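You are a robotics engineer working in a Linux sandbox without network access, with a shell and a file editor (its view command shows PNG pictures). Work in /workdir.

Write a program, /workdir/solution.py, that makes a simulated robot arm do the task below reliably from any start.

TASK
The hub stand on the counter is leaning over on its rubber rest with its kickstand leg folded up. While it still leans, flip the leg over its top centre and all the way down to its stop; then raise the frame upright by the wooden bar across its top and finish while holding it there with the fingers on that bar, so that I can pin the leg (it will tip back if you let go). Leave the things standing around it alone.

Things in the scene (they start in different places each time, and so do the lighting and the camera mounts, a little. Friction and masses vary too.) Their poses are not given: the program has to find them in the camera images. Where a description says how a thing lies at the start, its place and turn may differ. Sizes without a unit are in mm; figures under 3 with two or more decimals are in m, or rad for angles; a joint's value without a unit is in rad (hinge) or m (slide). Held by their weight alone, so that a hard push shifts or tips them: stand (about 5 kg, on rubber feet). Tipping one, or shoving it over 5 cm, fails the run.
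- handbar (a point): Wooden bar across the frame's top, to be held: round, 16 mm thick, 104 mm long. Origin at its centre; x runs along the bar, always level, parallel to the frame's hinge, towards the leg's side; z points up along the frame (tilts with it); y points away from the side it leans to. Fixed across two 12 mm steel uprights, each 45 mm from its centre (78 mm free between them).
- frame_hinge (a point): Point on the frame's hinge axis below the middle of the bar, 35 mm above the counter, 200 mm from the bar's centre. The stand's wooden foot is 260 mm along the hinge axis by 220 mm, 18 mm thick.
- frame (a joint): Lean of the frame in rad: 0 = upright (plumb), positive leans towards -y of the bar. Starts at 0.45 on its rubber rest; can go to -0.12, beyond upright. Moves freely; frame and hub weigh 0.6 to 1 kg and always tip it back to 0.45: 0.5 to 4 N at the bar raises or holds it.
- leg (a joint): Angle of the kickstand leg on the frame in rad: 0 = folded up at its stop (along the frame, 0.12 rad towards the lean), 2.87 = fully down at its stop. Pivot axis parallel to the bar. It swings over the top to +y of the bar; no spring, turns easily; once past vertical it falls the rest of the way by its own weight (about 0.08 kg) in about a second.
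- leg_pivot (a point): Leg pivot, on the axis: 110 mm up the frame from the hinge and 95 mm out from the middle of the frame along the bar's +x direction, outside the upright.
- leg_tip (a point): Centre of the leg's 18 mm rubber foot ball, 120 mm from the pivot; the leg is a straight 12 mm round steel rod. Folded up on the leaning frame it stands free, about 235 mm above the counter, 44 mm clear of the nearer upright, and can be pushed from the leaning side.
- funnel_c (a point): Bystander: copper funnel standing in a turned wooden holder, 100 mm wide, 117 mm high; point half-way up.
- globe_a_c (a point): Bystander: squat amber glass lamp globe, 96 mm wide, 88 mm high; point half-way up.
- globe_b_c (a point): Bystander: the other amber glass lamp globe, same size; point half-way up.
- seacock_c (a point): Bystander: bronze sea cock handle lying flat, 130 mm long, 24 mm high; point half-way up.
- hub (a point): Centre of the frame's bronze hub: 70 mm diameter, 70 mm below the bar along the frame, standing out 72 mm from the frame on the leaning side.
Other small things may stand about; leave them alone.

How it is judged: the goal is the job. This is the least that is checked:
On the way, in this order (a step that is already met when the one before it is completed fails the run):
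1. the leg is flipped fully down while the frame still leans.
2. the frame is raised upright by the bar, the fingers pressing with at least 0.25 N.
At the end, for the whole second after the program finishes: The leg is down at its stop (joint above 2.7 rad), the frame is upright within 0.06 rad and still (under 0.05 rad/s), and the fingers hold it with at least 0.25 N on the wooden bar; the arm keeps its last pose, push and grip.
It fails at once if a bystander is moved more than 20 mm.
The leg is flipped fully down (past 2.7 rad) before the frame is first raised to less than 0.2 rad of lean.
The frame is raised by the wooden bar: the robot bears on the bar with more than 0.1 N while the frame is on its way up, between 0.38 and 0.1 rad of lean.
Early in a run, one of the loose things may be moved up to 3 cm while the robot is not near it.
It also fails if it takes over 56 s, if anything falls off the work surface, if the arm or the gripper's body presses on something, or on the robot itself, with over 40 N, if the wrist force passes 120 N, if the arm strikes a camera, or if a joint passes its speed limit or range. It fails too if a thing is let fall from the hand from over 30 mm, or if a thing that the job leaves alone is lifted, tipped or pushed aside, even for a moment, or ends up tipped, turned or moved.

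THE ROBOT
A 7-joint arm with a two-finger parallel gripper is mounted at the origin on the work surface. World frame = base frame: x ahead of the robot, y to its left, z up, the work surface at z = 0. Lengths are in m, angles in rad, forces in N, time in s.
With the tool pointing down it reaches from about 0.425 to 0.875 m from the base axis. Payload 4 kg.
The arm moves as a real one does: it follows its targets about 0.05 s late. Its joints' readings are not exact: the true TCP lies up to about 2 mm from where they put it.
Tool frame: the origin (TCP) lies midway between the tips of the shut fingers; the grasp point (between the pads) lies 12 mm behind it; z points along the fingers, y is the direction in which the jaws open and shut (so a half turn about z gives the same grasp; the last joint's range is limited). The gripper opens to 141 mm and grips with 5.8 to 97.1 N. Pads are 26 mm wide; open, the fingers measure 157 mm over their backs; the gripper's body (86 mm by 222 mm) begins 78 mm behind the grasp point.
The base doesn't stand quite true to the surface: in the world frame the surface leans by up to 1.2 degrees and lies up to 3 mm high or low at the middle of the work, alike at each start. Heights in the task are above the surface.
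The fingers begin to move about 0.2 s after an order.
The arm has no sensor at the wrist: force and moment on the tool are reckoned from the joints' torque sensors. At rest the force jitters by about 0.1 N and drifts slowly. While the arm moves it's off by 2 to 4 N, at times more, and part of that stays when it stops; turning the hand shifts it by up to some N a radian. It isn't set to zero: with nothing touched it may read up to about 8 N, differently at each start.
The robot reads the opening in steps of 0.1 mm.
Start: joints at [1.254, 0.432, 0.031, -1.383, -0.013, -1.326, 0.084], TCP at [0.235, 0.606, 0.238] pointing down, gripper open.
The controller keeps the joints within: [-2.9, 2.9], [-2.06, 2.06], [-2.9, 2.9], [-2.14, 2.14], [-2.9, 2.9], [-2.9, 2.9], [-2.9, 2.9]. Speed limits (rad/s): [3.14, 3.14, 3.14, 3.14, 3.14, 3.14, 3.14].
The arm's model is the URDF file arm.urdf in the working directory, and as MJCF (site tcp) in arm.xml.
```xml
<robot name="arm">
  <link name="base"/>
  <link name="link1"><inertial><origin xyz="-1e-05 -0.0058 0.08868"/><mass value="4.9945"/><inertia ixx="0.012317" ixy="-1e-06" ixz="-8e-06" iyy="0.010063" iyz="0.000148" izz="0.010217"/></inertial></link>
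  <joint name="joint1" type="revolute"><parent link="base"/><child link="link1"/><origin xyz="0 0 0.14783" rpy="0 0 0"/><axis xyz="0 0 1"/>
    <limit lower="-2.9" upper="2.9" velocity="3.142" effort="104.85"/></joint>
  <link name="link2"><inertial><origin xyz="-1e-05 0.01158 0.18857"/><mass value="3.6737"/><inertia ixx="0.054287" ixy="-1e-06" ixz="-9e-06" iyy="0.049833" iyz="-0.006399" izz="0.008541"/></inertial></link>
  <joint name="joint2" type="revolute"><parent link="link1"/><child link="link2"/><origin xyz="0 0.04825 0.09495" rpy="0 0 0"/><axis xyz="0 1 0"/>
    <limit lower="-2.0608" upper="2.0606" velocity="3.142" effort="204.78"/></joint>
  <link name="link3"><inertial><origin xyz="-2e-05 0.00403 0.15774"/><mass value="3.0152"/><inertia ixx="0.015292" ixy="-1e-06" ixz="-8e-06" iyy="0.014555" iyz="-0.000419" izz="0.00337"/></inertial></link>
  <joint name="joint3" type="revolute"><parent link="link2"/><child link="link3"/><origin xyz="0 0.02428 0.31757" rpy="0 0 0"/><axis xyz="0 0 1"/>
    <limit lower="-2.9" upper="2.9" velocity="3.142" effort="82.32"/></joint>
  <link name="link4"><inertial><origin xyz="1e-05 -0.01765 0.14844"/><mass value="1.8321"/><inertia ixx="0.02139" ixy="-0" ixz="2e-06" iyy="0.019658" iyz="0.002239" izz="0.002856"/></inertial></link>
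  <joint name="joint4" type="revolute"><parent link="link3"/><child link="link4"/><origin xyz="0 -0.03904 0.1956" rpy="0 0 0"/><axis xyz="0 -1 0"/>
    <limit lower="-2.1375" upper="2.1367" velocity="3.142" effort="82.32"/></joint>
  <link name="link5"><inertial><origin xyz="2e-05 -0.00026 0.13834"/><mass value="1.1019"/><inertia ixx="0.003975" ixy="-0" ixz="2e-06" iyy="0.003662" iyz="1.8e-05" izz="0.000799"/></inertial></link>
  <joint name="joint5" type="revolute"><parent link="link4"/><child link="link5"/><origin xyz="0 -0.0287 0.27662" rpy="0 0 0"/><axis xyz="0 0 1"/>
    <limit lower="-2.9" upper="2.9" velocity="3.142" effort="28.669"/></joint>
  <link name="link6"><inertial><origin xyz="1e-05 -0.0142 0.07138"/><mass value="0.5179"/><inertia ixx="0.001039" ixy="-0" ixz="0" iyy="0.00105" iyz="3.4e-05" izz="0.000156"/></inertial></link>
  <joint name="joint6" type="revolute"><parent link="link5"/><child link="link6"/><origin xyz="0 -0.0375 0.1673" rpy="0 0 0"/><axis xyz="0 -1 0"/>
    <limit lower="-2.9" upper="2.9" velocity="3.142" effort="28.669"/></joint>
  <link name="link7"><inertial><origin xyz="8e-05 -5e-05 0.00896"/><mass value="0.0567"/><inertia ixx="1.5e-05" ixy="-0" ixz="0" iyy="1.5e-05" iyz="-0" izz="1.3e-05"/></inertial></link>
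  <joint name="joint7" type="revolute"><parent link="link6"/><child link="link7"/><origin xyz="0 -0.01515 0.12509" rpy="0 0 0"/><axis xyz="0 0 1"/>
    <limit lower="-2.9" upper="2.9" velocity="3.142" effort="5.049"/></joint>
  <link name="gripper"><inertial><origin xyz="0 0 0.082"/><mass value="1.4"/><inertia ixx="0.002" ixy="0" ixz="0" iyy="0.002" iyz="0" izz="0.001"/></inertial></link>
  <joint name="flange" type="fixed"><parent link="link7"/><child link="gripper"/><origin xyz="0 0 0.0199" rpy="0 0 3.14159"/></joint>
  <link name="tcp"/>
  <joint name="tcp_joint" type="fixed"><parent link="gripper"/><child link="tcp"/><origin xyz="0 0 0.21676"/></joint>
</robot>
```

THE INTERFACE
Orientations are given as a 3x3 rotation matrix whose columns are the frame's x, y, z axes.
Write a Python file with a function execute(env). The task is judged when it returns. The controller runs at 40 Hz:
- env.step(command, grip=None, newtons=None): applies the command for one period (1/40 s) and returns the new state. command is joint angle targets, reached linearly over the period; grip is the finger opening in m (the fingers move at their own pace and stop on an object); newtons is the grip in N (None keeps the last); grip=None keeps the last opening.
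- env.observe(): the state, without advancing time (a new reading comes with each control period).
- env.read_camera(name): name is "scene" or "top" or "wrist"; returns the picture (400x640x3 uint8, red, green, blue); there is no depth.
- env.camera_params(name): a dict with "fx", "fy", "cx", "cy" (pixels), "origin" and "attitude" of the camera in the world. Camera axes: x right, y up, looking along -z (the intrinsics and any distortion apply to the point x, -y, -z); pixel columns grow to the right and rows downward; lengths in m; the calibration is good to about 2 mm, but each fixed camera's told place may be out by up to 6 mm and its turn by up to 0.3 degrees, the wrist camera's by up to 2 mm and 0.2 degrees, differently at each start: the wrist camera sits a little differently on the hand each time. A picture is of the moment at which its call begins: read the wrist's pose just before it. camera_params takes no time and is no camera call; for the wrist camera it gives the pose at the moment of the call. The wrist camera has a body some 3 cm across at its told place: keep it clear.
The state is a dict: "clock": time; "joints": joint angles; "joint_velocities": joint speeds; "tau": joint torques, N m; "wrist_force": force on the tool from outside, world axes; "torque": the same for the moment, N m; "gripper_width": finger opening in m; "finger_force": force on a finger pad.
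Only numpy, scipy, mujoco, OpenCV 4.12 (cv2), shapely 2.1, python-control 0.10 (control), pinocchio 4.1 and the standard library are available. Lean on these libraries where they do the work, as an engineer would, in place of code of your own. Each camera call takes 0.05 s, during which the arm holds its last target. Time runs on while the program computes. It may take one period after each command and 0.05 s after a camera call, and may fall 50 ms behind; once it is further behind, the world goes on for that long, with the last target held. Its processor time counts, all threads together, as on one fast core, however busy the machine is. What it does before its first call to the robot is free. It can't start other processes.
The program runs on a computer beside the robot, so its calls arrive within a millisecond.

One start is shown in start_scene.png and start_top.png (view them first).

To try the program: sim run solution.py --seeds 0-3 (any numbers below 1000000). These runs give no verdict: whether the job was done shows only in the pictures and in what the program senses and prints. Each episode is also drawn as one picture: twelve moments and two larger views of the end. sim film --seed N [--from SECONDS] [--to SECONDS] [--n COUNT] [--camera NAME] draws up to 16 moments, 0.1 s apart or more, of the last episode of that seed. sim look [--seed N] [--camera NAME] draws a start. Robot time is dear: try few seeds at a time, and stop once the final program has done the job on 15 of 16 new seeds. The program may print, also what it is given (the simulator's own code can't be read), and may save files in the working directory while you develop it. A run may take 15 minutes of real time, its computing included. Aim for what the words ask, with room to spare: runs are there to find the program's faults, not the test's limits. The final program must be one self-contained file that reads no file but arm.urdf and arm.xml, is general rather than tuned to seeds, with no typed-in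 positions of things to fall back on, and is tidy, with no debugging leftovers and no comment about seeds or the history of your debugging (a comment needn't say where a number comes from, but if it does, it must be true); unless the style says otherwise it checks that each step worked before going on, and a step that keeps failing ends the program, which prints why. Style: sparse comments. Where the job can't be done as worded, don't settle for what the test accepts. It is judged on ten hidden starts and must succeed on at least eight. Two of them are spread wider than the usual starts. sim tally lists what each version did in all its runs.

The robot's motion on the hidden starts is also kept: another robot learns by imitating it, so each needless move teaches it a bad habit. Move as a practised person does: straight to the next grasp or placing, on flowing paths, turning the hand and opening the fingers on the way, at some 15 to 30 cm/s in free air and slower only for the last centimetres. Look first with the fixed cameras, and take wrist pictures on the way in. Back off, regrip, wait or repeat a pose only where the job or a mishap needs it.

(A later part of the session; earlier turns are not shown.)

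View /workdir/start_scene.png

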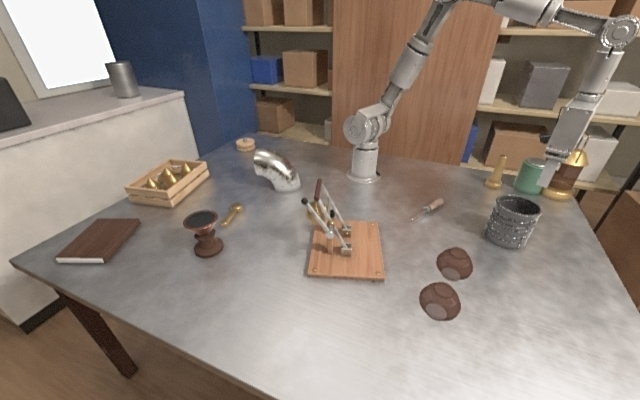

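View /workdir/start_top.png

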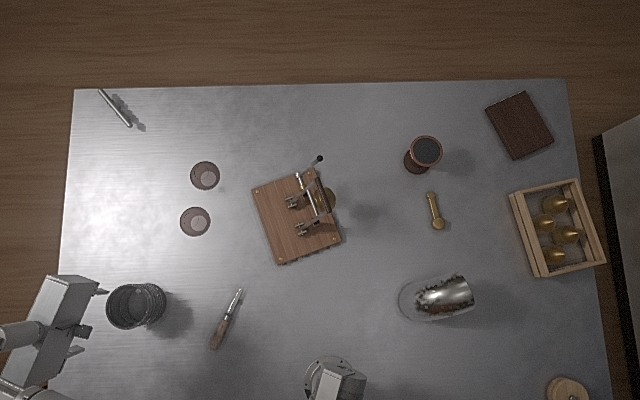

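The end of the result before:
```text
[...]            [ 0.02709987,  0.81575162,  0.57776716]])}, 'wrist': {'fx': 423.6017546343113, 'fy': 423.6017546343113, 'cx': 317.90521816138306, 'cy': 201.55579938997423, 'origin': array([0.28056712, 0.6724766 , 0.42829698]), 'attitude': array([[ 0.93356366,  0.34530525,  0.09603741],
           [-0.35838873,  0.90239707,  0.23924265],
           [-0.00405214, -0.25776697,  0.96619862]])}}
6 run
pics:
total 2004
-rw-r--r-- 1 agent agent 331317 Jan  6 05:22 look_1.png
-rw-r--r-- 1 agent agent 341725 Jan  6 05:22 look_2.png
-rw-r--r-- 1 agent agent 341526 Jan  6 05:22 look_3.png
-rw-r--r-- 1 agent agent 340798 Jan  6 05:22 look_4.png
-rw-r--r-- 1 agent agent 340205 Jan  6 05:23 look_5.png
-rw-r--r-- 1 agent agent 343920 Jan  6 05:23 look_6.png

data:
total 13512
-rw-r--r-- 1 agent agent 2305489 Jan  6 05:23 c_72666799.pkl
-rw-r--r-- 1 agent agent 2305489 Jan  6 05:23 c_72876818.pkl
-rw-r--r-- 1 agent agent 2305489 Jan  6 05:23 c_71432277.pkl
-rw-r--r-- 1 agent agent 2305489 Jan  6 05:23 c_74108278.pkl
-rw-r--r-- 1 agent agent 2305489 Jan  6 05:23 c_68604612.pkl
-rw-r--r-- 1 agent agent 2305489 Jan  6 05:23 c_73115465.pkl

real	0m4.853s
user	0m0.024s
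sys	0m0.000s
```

```bash
cd /workdir; cat > /tmp/v.py <<'E'
import pickle,glob,cv2,numpy as np,os,mujoco
np.set_printoptions(precision=4,suppress=True)
fs=sorted(glob.glob('data/c_*.pkl'),key=os.path.getmtime)
D=[pickle.load(open(f,'rb')) for f in fs]
ims=[d['top'][0][...,::-1] for d in D]
cv2.imwrite('/tmp/m.png',np.vstack([np.hstack(ims[i:i+2]) for i in (0,2,4)]))
cv2.imwrite('/tmp/w.png',D[0]['wrist'][0][...,::-1])
m=mujoco.MjModel.from_xml_path('arm.xml');da=mujoco.MjData(m)
da.qpos[:]=D[0]['state']['joints'];mujoco.mj_forward(m,da)
p=da.site_xpos[0];R=da.site_xmat[0].reshape(3,3);c=D[0]['wrist'][1]
print(p,R);print(R.T@(c['origin']-p),R.T@c['attitude'])
E
python /tmp/v.py
```

View /tmp/m.png

View /tmp/w.png

```text
[0.2295 0.6068 0.233 ] [[ 0.3579  0.9337 -0.0064]
 [ 0.9337 -0.3579 -0.0055]
 [-0.0074 -0.004  -1.    ]]
[ 0.0782  0.0234 -0.196 ] [[-0.0005  0.9681  0.2506]
 [ 1.      0.0005  0.0001]
 [ 0.      0.2506 -0.9681]]
```

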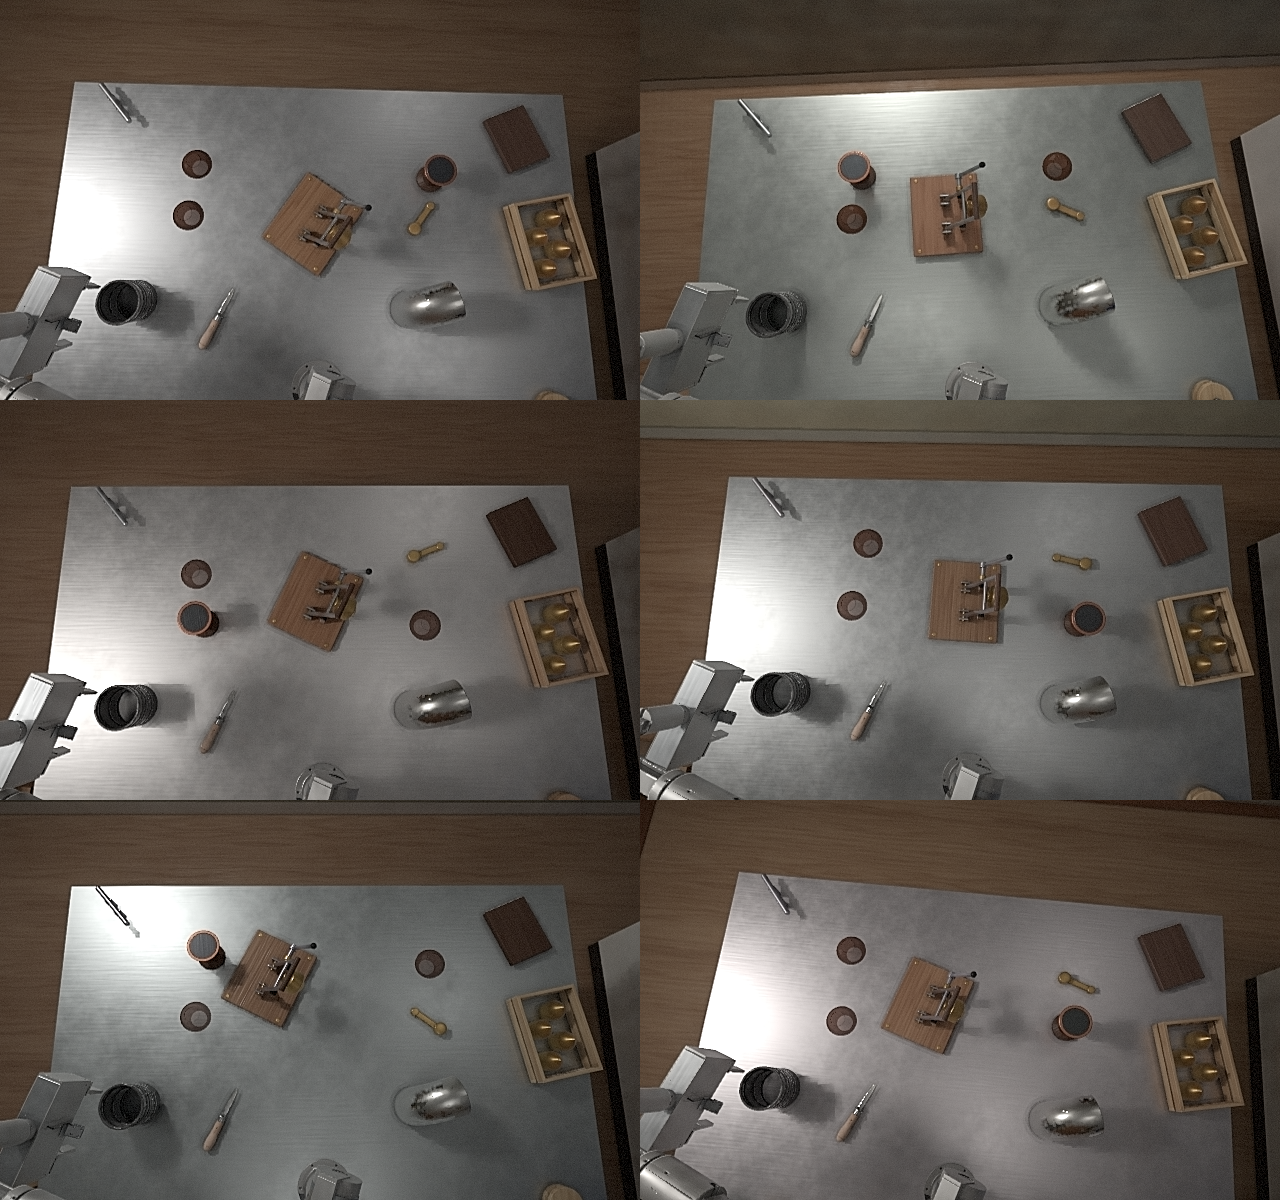

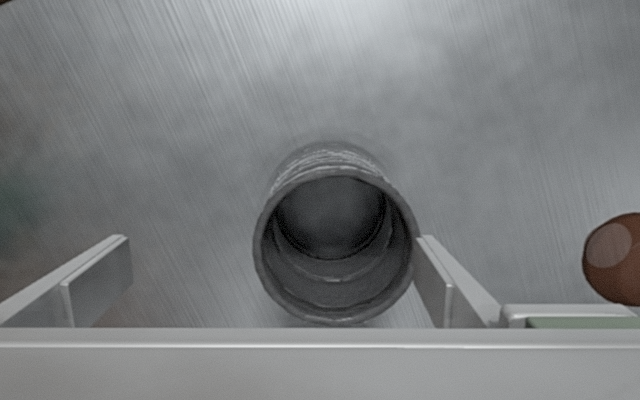

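```bash
cd /workdir; cat > /tmp/v.py <<'E'
import pickle,glob,cv2,numpy as np,os
fs=sorted(glob.glob('data/c_*.pkl'),key=os.path.getmtime)
D=[pickle.load(open(f,'rb')) for f in fs]
def proj(c,P):
    q=(P-c['origin'])@c['attitude']
    return np.stack([c['cx']+c['fx']*q[...,0]/-q[...,2],c['cy']+c['fy']*q[...,1]/q[...,2]],-1)
X,Y=np.meshgrid(np.arange(.3,.9,.002),np.arange(-.3,.3,.002),indexing='ij')
P=np.stack([X,Y,X*0+.02],-1)
cols=[]
for d in D:
    r=[]
    for n in('top','scene'):
        im,c=d[n];uv=proj(c,P).astype('f4')
        o=cv2.remap(im,uv[...,0],uv[...,1],cv2.INTER_LINEAR)
        f=o.astype(float)+4
        w=np.log(f[...,0]/f[...,2])
        r+=[o[...,::-1],cv2.cvtColor(np.clip(w*200+50,0,255).astype('u1'),cv2.COLOR_GRAY2BGR)]
    cols.append(np.vstack(r))
cv2.imwrite('/tmp/m.png',np.hstack(cols))
E
python /tmp/v.py
```

View /tmp/m.png

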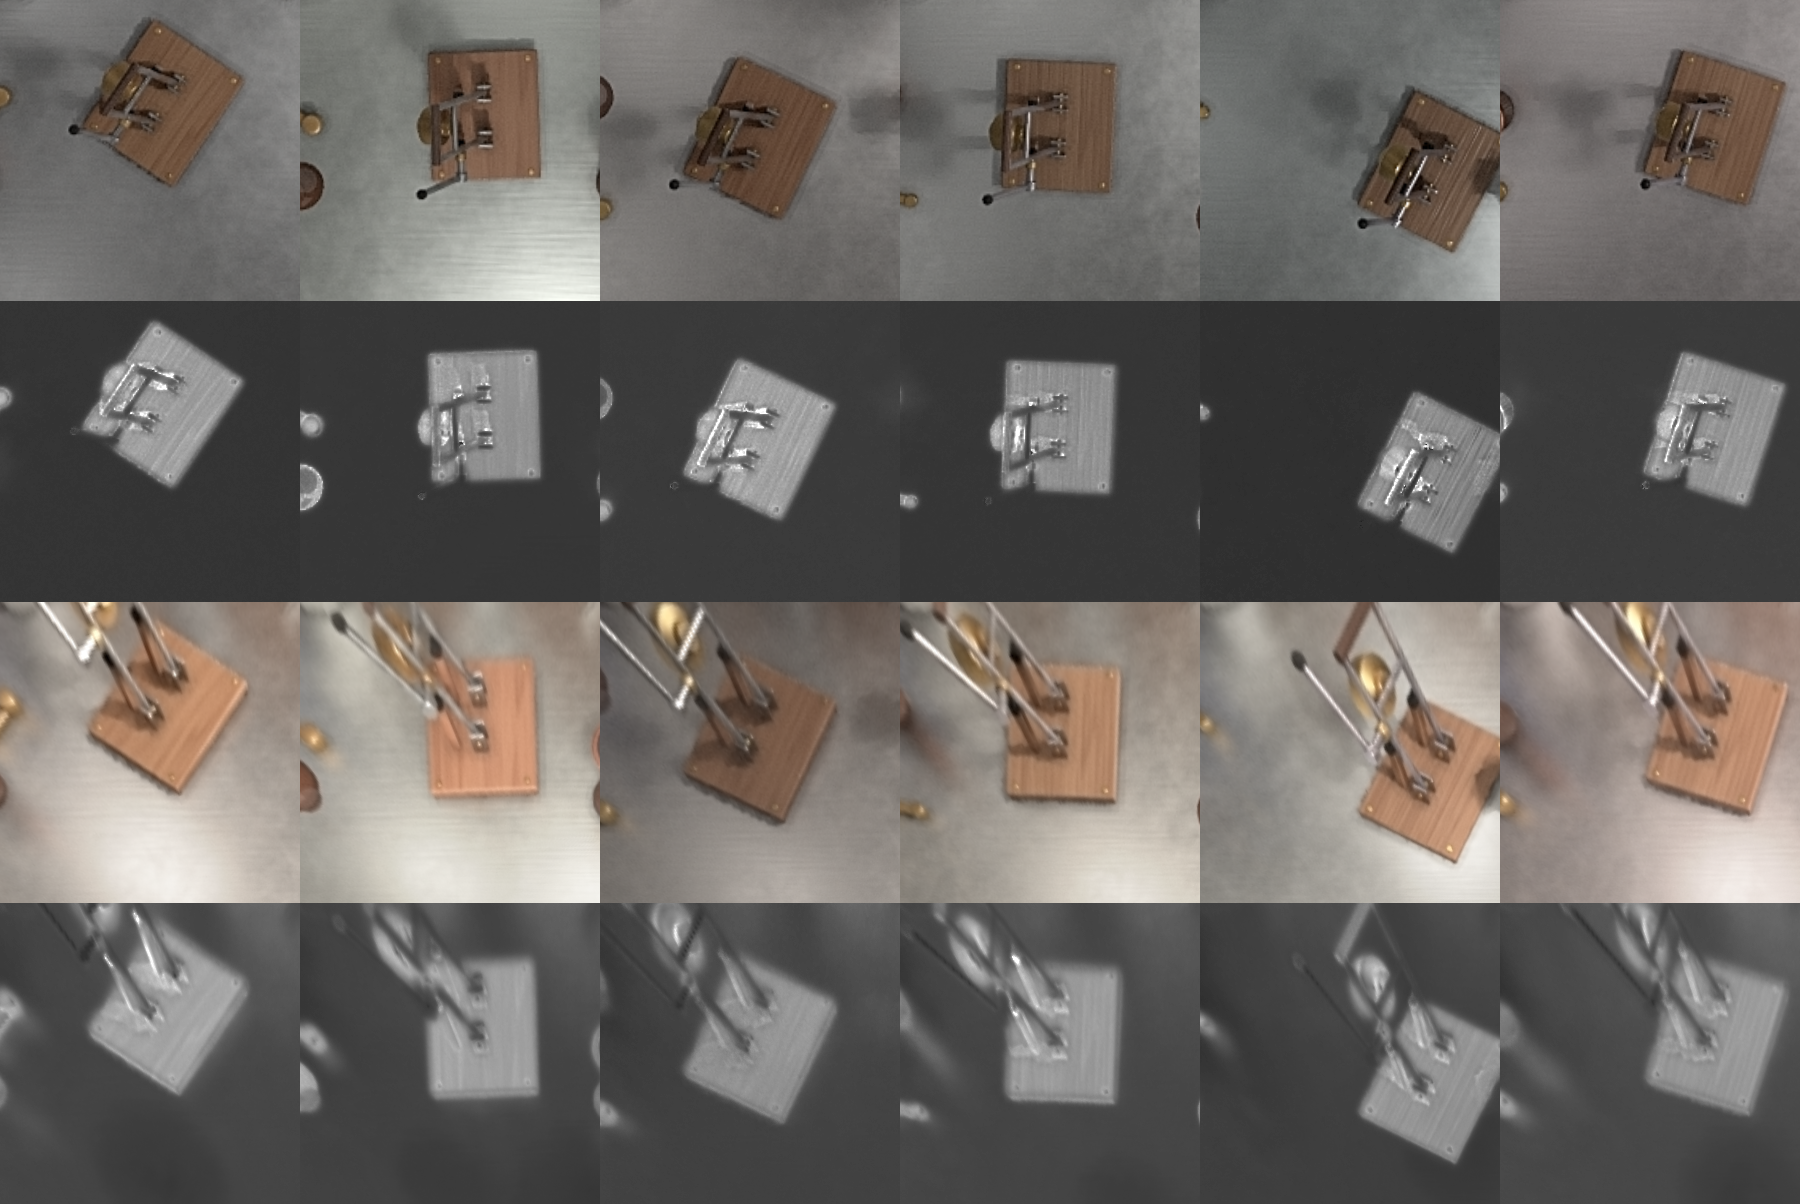

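```bash
cd /workdir; cat > per.py <<'E'
import cv2, numpy as np
from scipy.optimize import least_squares
from scipy.spatial.transform import Rotation
cv2.setNumThreads(1)
FOOT_HALF=np.array([.13,.11]); FOOT_TOP=.018
class Pose:
    def __init__(s,v):
        s.v=np.array(v,float); s.R=Rotation.from_euler('ZYX',s.v[3:]).as_matrix()
    def __call__(s,p): return np.asarray(p)@s.R.T+s.v[:3]
    def local(s,p): return (np.asarray(p)-s.v[:3])@s.R
class View:
    def __init__(s,im,c):
        s.c=c; f=im.astype('f4')+4; s.im=im
        s.warm=cv2.log(f[...,0]/f[...,2]); s.light=cv2.log(f.max(2))
    def project(s,P):
        c=s.c;q=(P-c['origin'])@c['attitude']
        return np.stack([c['cx']-c['fx']*q[...,0]/q[...,2],c['cy']+c['fy']*q[...,1]/q[...,2]],-1)
    def sample(s,ch,P):
        uv=s.project(P).astype('f4')
        return cv2.remap(ch,uv[...,0],uv[...,1],cv2.INTER_LINEAR,borderMode=cv2.BORDER_REPLICATE)
def coarse(views):
    cell=.008
    xs,ys=np.arange(.1,1.1,cell),np.arange(-.7,.7,cell)
    X,Y=np.meshgrid(xs,ys,indexing='ij');G=np.stack([X,Y,X*0+FOOT_TOP],-1)
    w=[v.sample(v.warm,G) for v in views]
    wood=np.min([np.clip((a-np.median(a)-.1)/.25,0,1) for a in w],0).astype('f4')
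    n=26;u,v=np.meshgrid(*[np.arange(-n,n+1)*cell]*2,indexing='ij')
    best=(-9,)
    for yaw in np.radians(np.arange(-90,90,6)):
        out=np.maximum(abs(u*np.cos(yaw)+v*np.sin(yaw))-FOOT_HALF[0],abs(v*np.cos(yaw)-u*np.sin(yaw))-FOOT_HALF[1])
        a,b=out<0,(out>0)&(out<.03)
        sc=cv2.matchTemplate(wood,(a/a.sum()-b/b.sum()).astype('f4'),cv2.TM_CCORR)
        _,m,_,(j,i)=cv2.minMaxLoc(sc)
        best=max(best,(m,xs[i+n],ys[j+n],yaw))
    return best
E
cat > /tmp/v.py <<'E'
import sys;sys.path.insert(0,'.')
import pickle,glob,os,time
from per import *
fs=sorted(glob.glob('data/c_*.pkl'),key=os.path.getmtime)
cols=[]
for f in fs:
    d=pickle.load(open(f,'rb'));t=time.process_time()
    V=[View(*d[n]) for n in('top','scene')]
    b=coarse(V);print(np.round(b,3),time.process_time()-t)
    p=Pose([b[1],b[2],0,b[3],0,0])
    pts=[[sx*.13,sy*.11,.018] for sx in(-1,1) for sy in(-1,1)]+[[.095,-.1126,.235],[.052,-.087,.215],[-.052,-.087,.215],[.095,-.0478,.134],[.045,0,.035],[-.045,0,.035]]
    r=[]
    for v in V:
        uv=v.project(p(pts));c=v.project(p([0,-.02,.08])).astype(int)
        o=cv2.resize(v.im[c[1]-75:c[1]+75,c[0]-75:c[0]+75,::-1],None,fx=4,fy=4,interpolation=cv2.INTER_CUBIC)
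        for q in (uv-c+75.5)*4-.5: cv2.circle(o,tuple(q.round().astype(int).tolist()),3,(0,255,0),-1)
        r.append(o)
    cols.append(np.vstack(r))
cv2.imwrite('/tmp/m.png',np.hstack(cols[:3]))
E
python /tmp/v.py
```

View /tmp/m.png

```text
[ 0.818  0.508  0.028 -0.628] 0.03358304000000001
[0.744 0.532 0.068 0.   ] 0.027011650000000054
[ 0.782  0.572  0.02  -0.419] 0.025821800000000006
[0.768 0.556 0.02  0.   ] 0.0254194499999999
[ 0.795  0.644  0.172 -0.419] 0.024963740000000012
[ 0.784  0.556  0.132 -0.314] 0.02518614000000019
```

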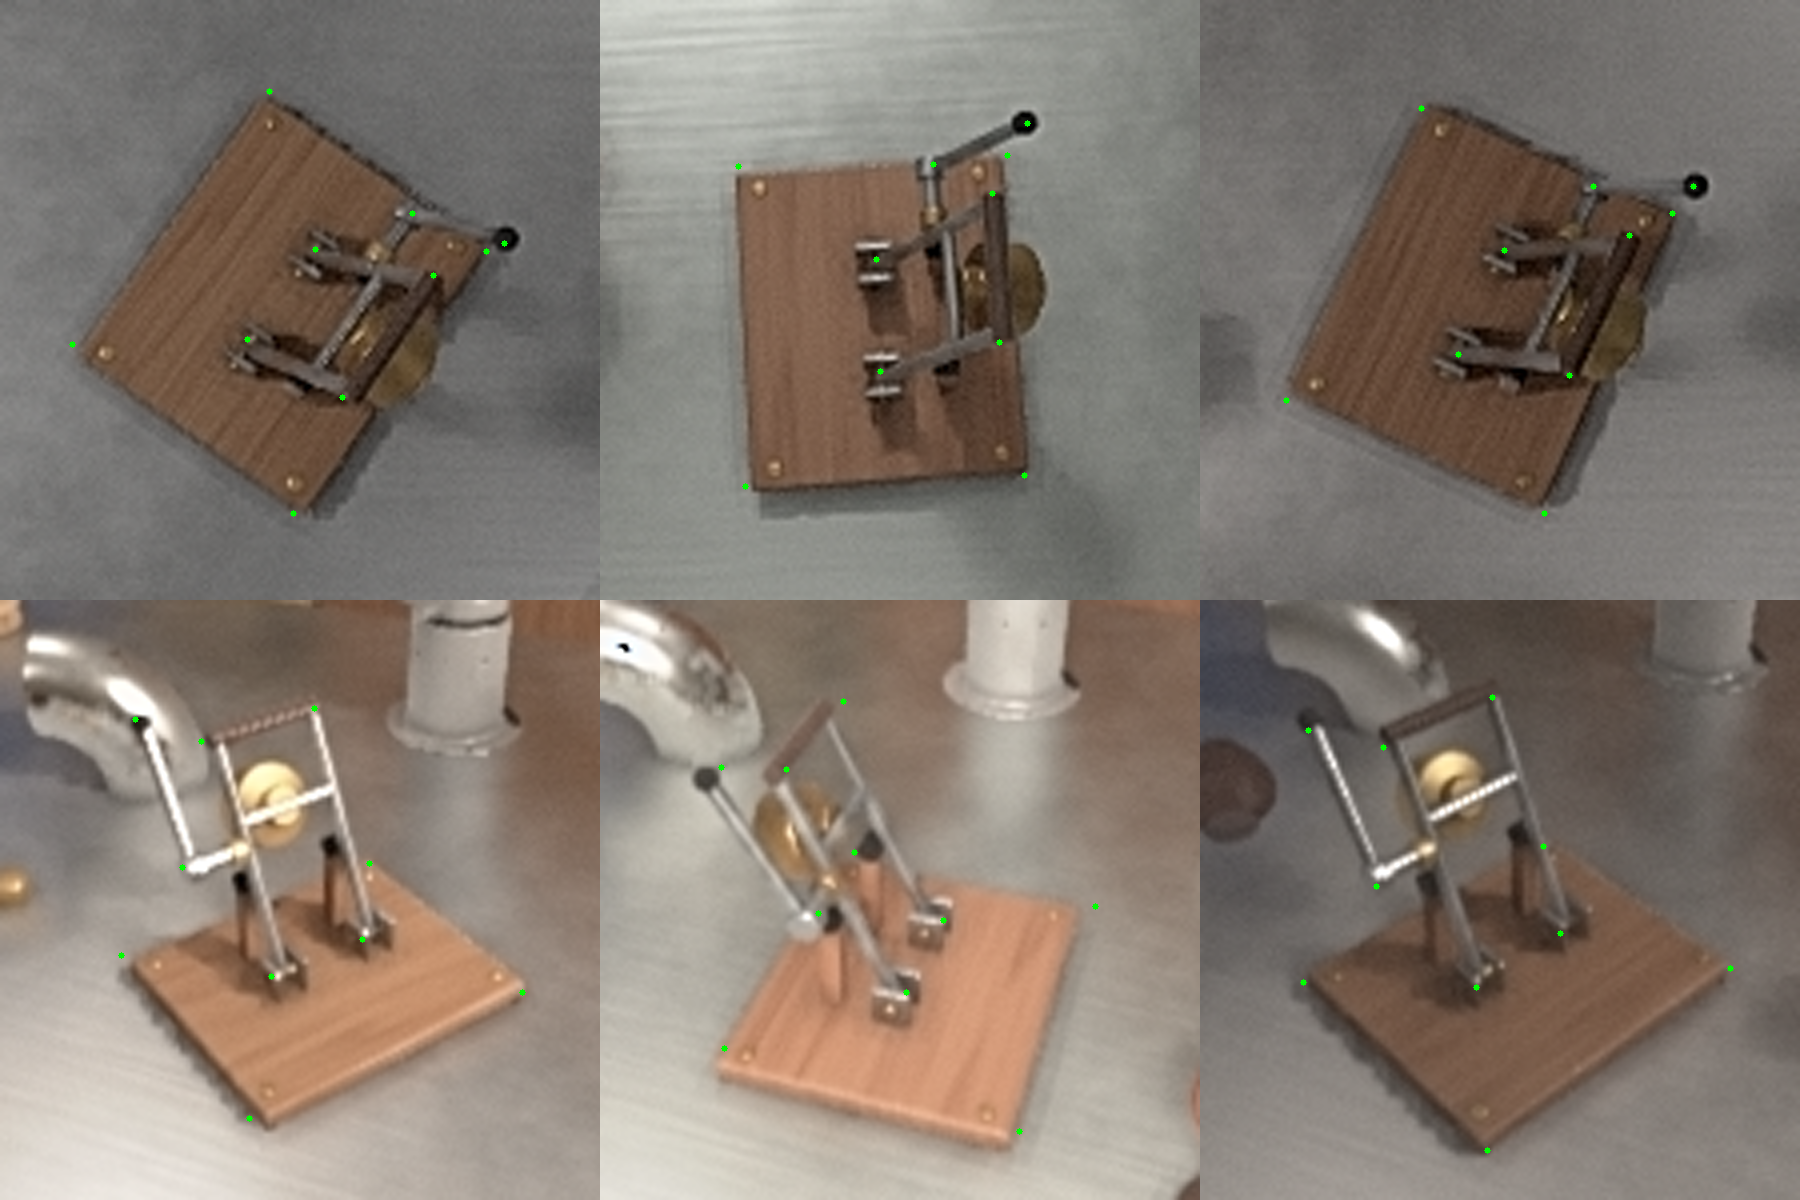

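```bash
cd /workdir; cat > solution.py <<'E'
"""Flip the hub stand's leg down, then raise its frame by the bar and hold it upright.

Stand coordinates: origin on the counter under the middle of the hinge, x along the bar
towards the leg, y away from the lean, z up.
"""
import cv2
import mujoco
import numpy as np
from scipy.optimize import least_squares
from scipy.spatial.transform import Rotation

cv2.setNumThreads(1)

DT = 1 / 40

FOOT_HALF = np.array([0.130, 0.110])
FOOT_TOP = 0.018
HINGE_Z = 0.035
BAR_ARM, BAR_RADIUS = 0.200, 0.008
PIVOT_ARM, PIVOT_X = 0.110, 0.095
LEG_LENGTH, BALL_RADIUS = 0.120, 0.009
REST_LEAN = 0.45
LEG_FOLD, LEG_STOP, LEG_DOWN = 0.12, 2.87, 2.75
LEG_TOP = REST_LEAN + LEG_FOLD

OPEN, BAR_OPENING = 0.140, 0.050
PAD_DEPTH = 0.014
GRIP_N = 12.0
CLEAR_Z = 0.290
FAST, BRISK, SLOW = 0.28, 0.18, 0.10
FORCE_LIMIT = 30.0
TRIES = 3


class Failure(Exception):
    pass


def frame_point(arm, lean, x=0.0):
    return np.array([x, -arm * np.sin(lean), HINGE_Z + arm * np.cos(lean)])


def ball_point(leg, lean=REST_LEAN):
    tilt = leg - LEG_FOLD - lean
    return frame_point(PIVOT_ARM, lean, PIVOT_X) + LEG_LENGTH * np.array([0, np.sin(tilt), np.cos(tilt)])


class Pose:
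    """Stand pose in the world: x, y, z, yaw, pitch, roll."""

    def __init__(self, vector):
        self.vector = np.array(vector, float)
        self.rot = Rotation.from_euler("ZYX", self.vector[3:]).as_matrix()

    def world(self, points):
        return np.asarray(points) @ self.rot.T + self.vector[:3]

    def local(self, points):
        return (np.asarray(points) - self.vector[:3]) @ self.rot


class View:
    """One picture, as log red/blue ("warmth") and log brightness, with its camera."""

    def __init__(self, image, camera):
        self.camera = camera
        red, green, blue = cv2.split(image.astype(np.float32) + 4)
        self.warmth = cv2.log(red / blue)
        self.light = cv2.log(cv2.max(red, cv2.max(green, blue)))

    def project(self, points):
        c = self.camera
        q = (points - c["origin"]) @ c["attitude"]
        return np.stack([c["cx"] - c["fx"] * q[..., 0] / q[..., 2],
                         c["cy"] + c["fy"] * q[..., 1] / q[..., 2]], -1)

    def sample(self, channel, points):
        uv = self.project(points).astype(np.float32)
        return cv2.remap(channel, uv, None, cv2.INTER_LINEAR, borderValue=np.nan)


def search_foot(views):
    """Best match of the foot's rectangle on the counter; its yaw is known up to a half turn."""
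    cell, half = 0.008, 26
    xs, ys = np.arange(0.1, 1.1, cell), np.arange(-0.7, 0.7, cell)
    grid = np.stack(np.broadcast_arrays(xs[:, None], ys, FOOT_TOP), -1)
    maps = [view.sample(view.warmth, grid) for view in views]
    wood = np.min([np.nan_to_num(np.clip((m - np.nanmedian(m) - 0.1) / 0.25, 0, 1)) for m in maps], 0)
    u, v = np.mgrid[-half:half + 1, -half:half + 1] * cell
    matches = []
    for yaw in np.radians(np.arange(-90, 90, 6)):
        c, s = np.cos(yaw), np.sin(yaw)
        gap = np.maximum(abs(u * c + v * s) - FOOT_HALF[0], abs(v * c - u * s) - FOOT_HALF[1])
        inside, rim = gap < 0, (gap >= 0) & (gap < 0.03)
        template = (inside / inside.sum() - rim / rim.sum()).astype(np.float32)
        _, score, _, (j, i) = cv2.minMaxLoc(cv2.matchTemplate(wood, template, cv2.TM_CCORR))
        matches.append((score, xs[i + half], ys[j + half], yaw))
    score, x, y, yaw = max(matches)
    return score, Pose([x, y, 0, yaw, 0, 0])


def locate_stand(robot):
    views = [robot.look("top"), robot.look("scene")]
    return search_foot(views)[1]


class Robot:
    def __init__(self, env):
        self.model = mujoco.MjModel.from_xml_path("arm.xml")
        self.data = mujoco.MjData(self.model)
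        self.env = env
        self.state = env.observe()
        self.target = np.array(self.state["joints"])
        self.posture = self.target.copy()
        self.force_zero = np.array(self.state["wrist_force"])

    def fk(self, joints):
        self.data.qpos[:] = joints
        mujoco.mj_kinematics(self.model, self.data)
        mujoco.mj_comPos(self.model, self.data)
        return self.data.site_xpos[0].copy(), self.data.site_xmat[0].reshape(3, 3).copy()

    def ik(self, position, rot):
        joints, jac = self.target.copy(), np.zeros((6, 7))
        for _ in range(4):
            p, r = self.fk(joints)
            error = np.r_[position - p, Rotation.from_matrix(rot @ r.T).as_rotvec()]
            mujoco.mj_jacSite(self.model, self.data, jac[:3], jac[3:], 0)
            joints += jac.T @ np.linalg.solve(jac @ jac.T + 1e-5 * np.eye(6), error)
        if np.linalg.norm(error) > 0.003 or np.any(abs(joints) > self.model.jnt_range[:, 1] - 0.02):
            raise Failure("the stand is out of the arm's reach")
        return joints

    def step(self, grip=None):
        self.state = self.env.step(self.target, grip, GRIP_N)
        if np.linalg.norm(self.state["wrist_force"] - self.force_zero) > FORCE_LIMIT:
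            raise Failure("the hand met an unexpected load")

    def wait(self, seconds):
        for _ in range(round(seconds / DT)):
            self.step()

    def look(self, name):
        camera = self.env.camera_params(name)
        return View(self.env.read_camera(name), camera)


def timed_path(start, legs, window=0.45):
    """Samples, one per period, of a polyline of (point, speed) legs with smoothed ends and corners."""
    points = np.array([start] + [point for point, _ in legs])
    lengths = np.linalg.norm(np.diff(points, axis=0), axis=1)
    times = np.r_[0, np.cumsum(lengths / [speed for _, speed in legs])]
    kernel = np.hanning(round(window / DT) + 2)[1:-1]
    ticks = np.arange(1 - len(kernel), times[-1] / DT + len(kernel)) * DT
    return np.stack([np.convolve(np.interp(ticks, times, axis), kernel / kernel.sum(), "valid")
                     for axis in points.T], 1)


def ease(fraction):
    f = np.clip(fraction, 0, 1)
    return f * f * (3 - 2 * f)


class Job:
    def __init__(self, robot):
        self.robot = robot
        self.pose = locate_stand(robot)
        self.hand = np.diag([1.0, -1.0, -1.0])

    def follow(self, legs, grip=None, look_at=()):
        robot = self.robot
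        position, rot = robot.fk(robot.target)
        path = timed_path(self.pose.local(position), legs)
        turn = Rotation.from_matrix(rot @ (self.pose.rot @ self.hand).T).as_rotvec()
        for i, point in enumerate(path):
            left = 1 - ease(i / (0.6 * len(path)))
            rot = Rotation.from_rotvec(turn * left).as_matrix() @ self.pose.rot @ self.hand
            robot.target = robot.ik(self.pose.world(point), rot)
            robot.step(grip)
            if look_at and np.linalg.norm(point - legs[0][0]) < look_at[0]:
                look_at = look_at[1:]
                robot.look("wrist")

    def flip_leg(self):
        to_tcp = np.array([0, OPEN / 2 - BALL_RADIUS, -PAD_DEPTH])
        ready = ball_point(0) + to_tcp - [0, 0.020, 0]
        legs = [([*ready[:2], CLEAR_Z], FAST), (ready, BRISK)]
        legs += [(ball_point(leg) + to_tcp, SLOW) for leg in np.linspace(0, LEG_TOP + 0.45, 10)]
        self.follow(legs, OPEN, (0.12, 0.06))

    def take_bar(self):
        grasp = frame_point(BAR_ARM, REST_LEAN) - [0, 0, PAD_DEPTH]
        self.follow([(grasp + [0, 0, 0.055], FAST * 0.8), (grasp, SLOW)], BAR_OPENING)
        self.robot.step(0.0)
        self.robot.look("wrist")
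        self.robot.wait(0.8)
        self.robot.look("wrist")

    def raise_frame(self):
        self.follow([(frame_point(BAR_ARM, lean) - [0, 0, PAD_DEPTH], SLOW) for lean in np.linspace(REST_LEAN, 0, 10)[1:]])
        self.robot.wait(0.5)
        for name in ("wrist", "top", "scene"):
            self.robot.look(name)


def execute(env):
    try:
        job = Job(Robot(env))
        job.flip_leg()
        job.take_bar()
        job.raise_frame()
    except Failure as failure:
        print("Stopped:", failure)
E
cat > wrap.txt <<'E'

import pickle,time
_execute=execute
class _Log:
    def __init__(s,env): s.e=env;s.steps=[];s.pics=[];s.t=0
    def observe(s): return s.e.observe()
    def camera_params(s,n): return s.e.camera_params(n)
    def read_camera(s,n):
        c=s.e.camera_params(n);st=s.e.observe();im=s.e.read_camera(n);s.pics.append((n,im,c,st));return im
    def step(s,q,grip=None,newtons=None):
        st=s.e.step(q,grip,newtons);s.steps.append((np.array(q),grip,st));return st
def execute(env):
    L=_Log(env)
    try: _execute(L)
    finally:
        if L.steps: print('clock',L.steps[-1][2]['clock'],'width',L.steps[-1][2]['gripper_width'],'ff',L.steps[-1][2]['finger_force'])
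        name='data/r_%d.pkl'%int(L.pics[0][1].astype(int).sum());print(name)
        pickle.dump((L.steps,L.pics),open(name,'wb'))
E
cat solution.py wrap.txt > dev.py; sim run dev.py --seeds 0-1
```

```text
seed 0: ran (11.37 s)
  peaks (forces smoothed over 0.04 s; joint_speed as a share of its limit): {'wrist_N': 10.27, 'joint_speed': 0.19}
  printed:
    clock 9.925 width 0.01581 ff 11.96851596236229
    data/r_71432277.pkl
seed 1: ran (11.12 s)
  peaks (forces smoothed over 0.04 s; joint_speed as a share of its limit): {'wrist_N': 15.32, 'joint_speed': 0.19}
  printed:
    clock 9.675 width 0.015912 ff 11.994479090217283
    data/r_72876818.pkl
seed 0 drawn, picture: /workdir/pics/film_8_0.png
seed 1 drawn, picture: /workdir/pics/film_8_1.png
2 run
```

View /workdir/pics/film_8_0.png

```bash
cd /workdir; cat > /tmp/v.py <<'E'
import pickle,glob,os,cv2,numpy as np
rows=[]
for f in ['data/r_71432277.pkl','data/r_72876818.pkl']:
    S,P=pickle.load(open(f,'rb'))
    w=[p[1][...,::-1] for p in P if p[0]=='wrist'];print([(p[0],p[3]['clock']) for p in P])
    w.append([p[1][...,::-1] for p in P if p[0]=='scene'][-1])
    rows+=[np.hstack(w[:3]),np.hstack(w[3:])]
cv2.imwrite('/tmp/m.png',np.vstack(rows))
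E
python /tmp/v.py; python -c "import matplotlib"
```

View /tmp/m.png

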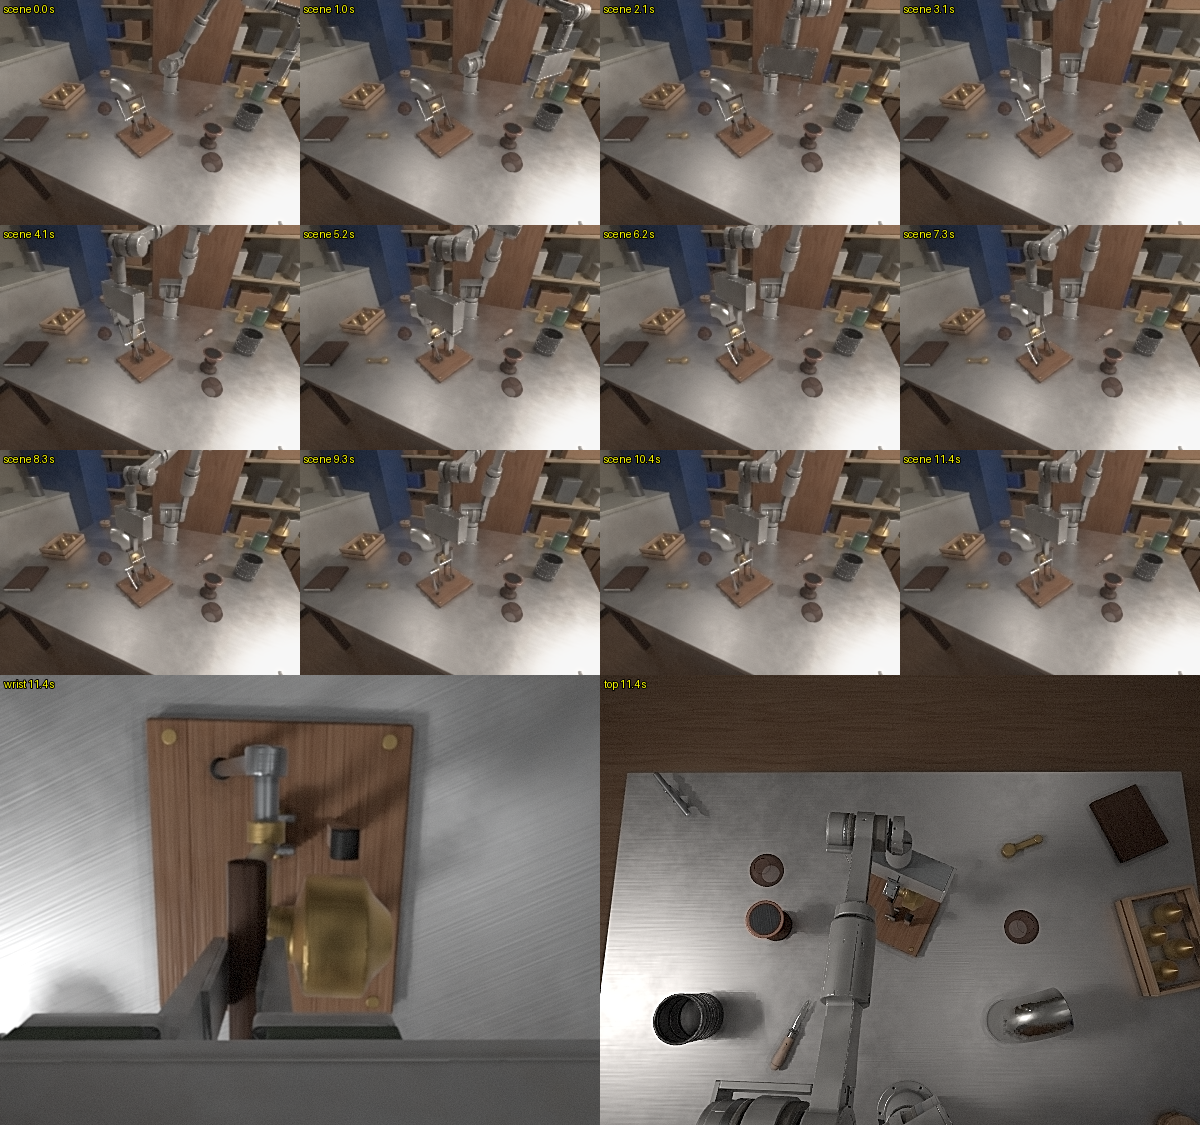

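```text
[('top', 0.0), ('scene', 0.05), ('wrist', 2.775), ('wrist', 3.05), ('wrist', 7.175), ('wrist', 8.025), ('wrist', 9.925), ('top', 9.975), ('scene', 10.025)]
[('top', 0.0), ('scene', 0.05), ('wrist', 2.525), ('wrist', 2.8), ('wrist', 6.925), ('wrist', 7.775), ('wrist', 9.675), ('top', 9.725), ('scene', 9.775)]
```

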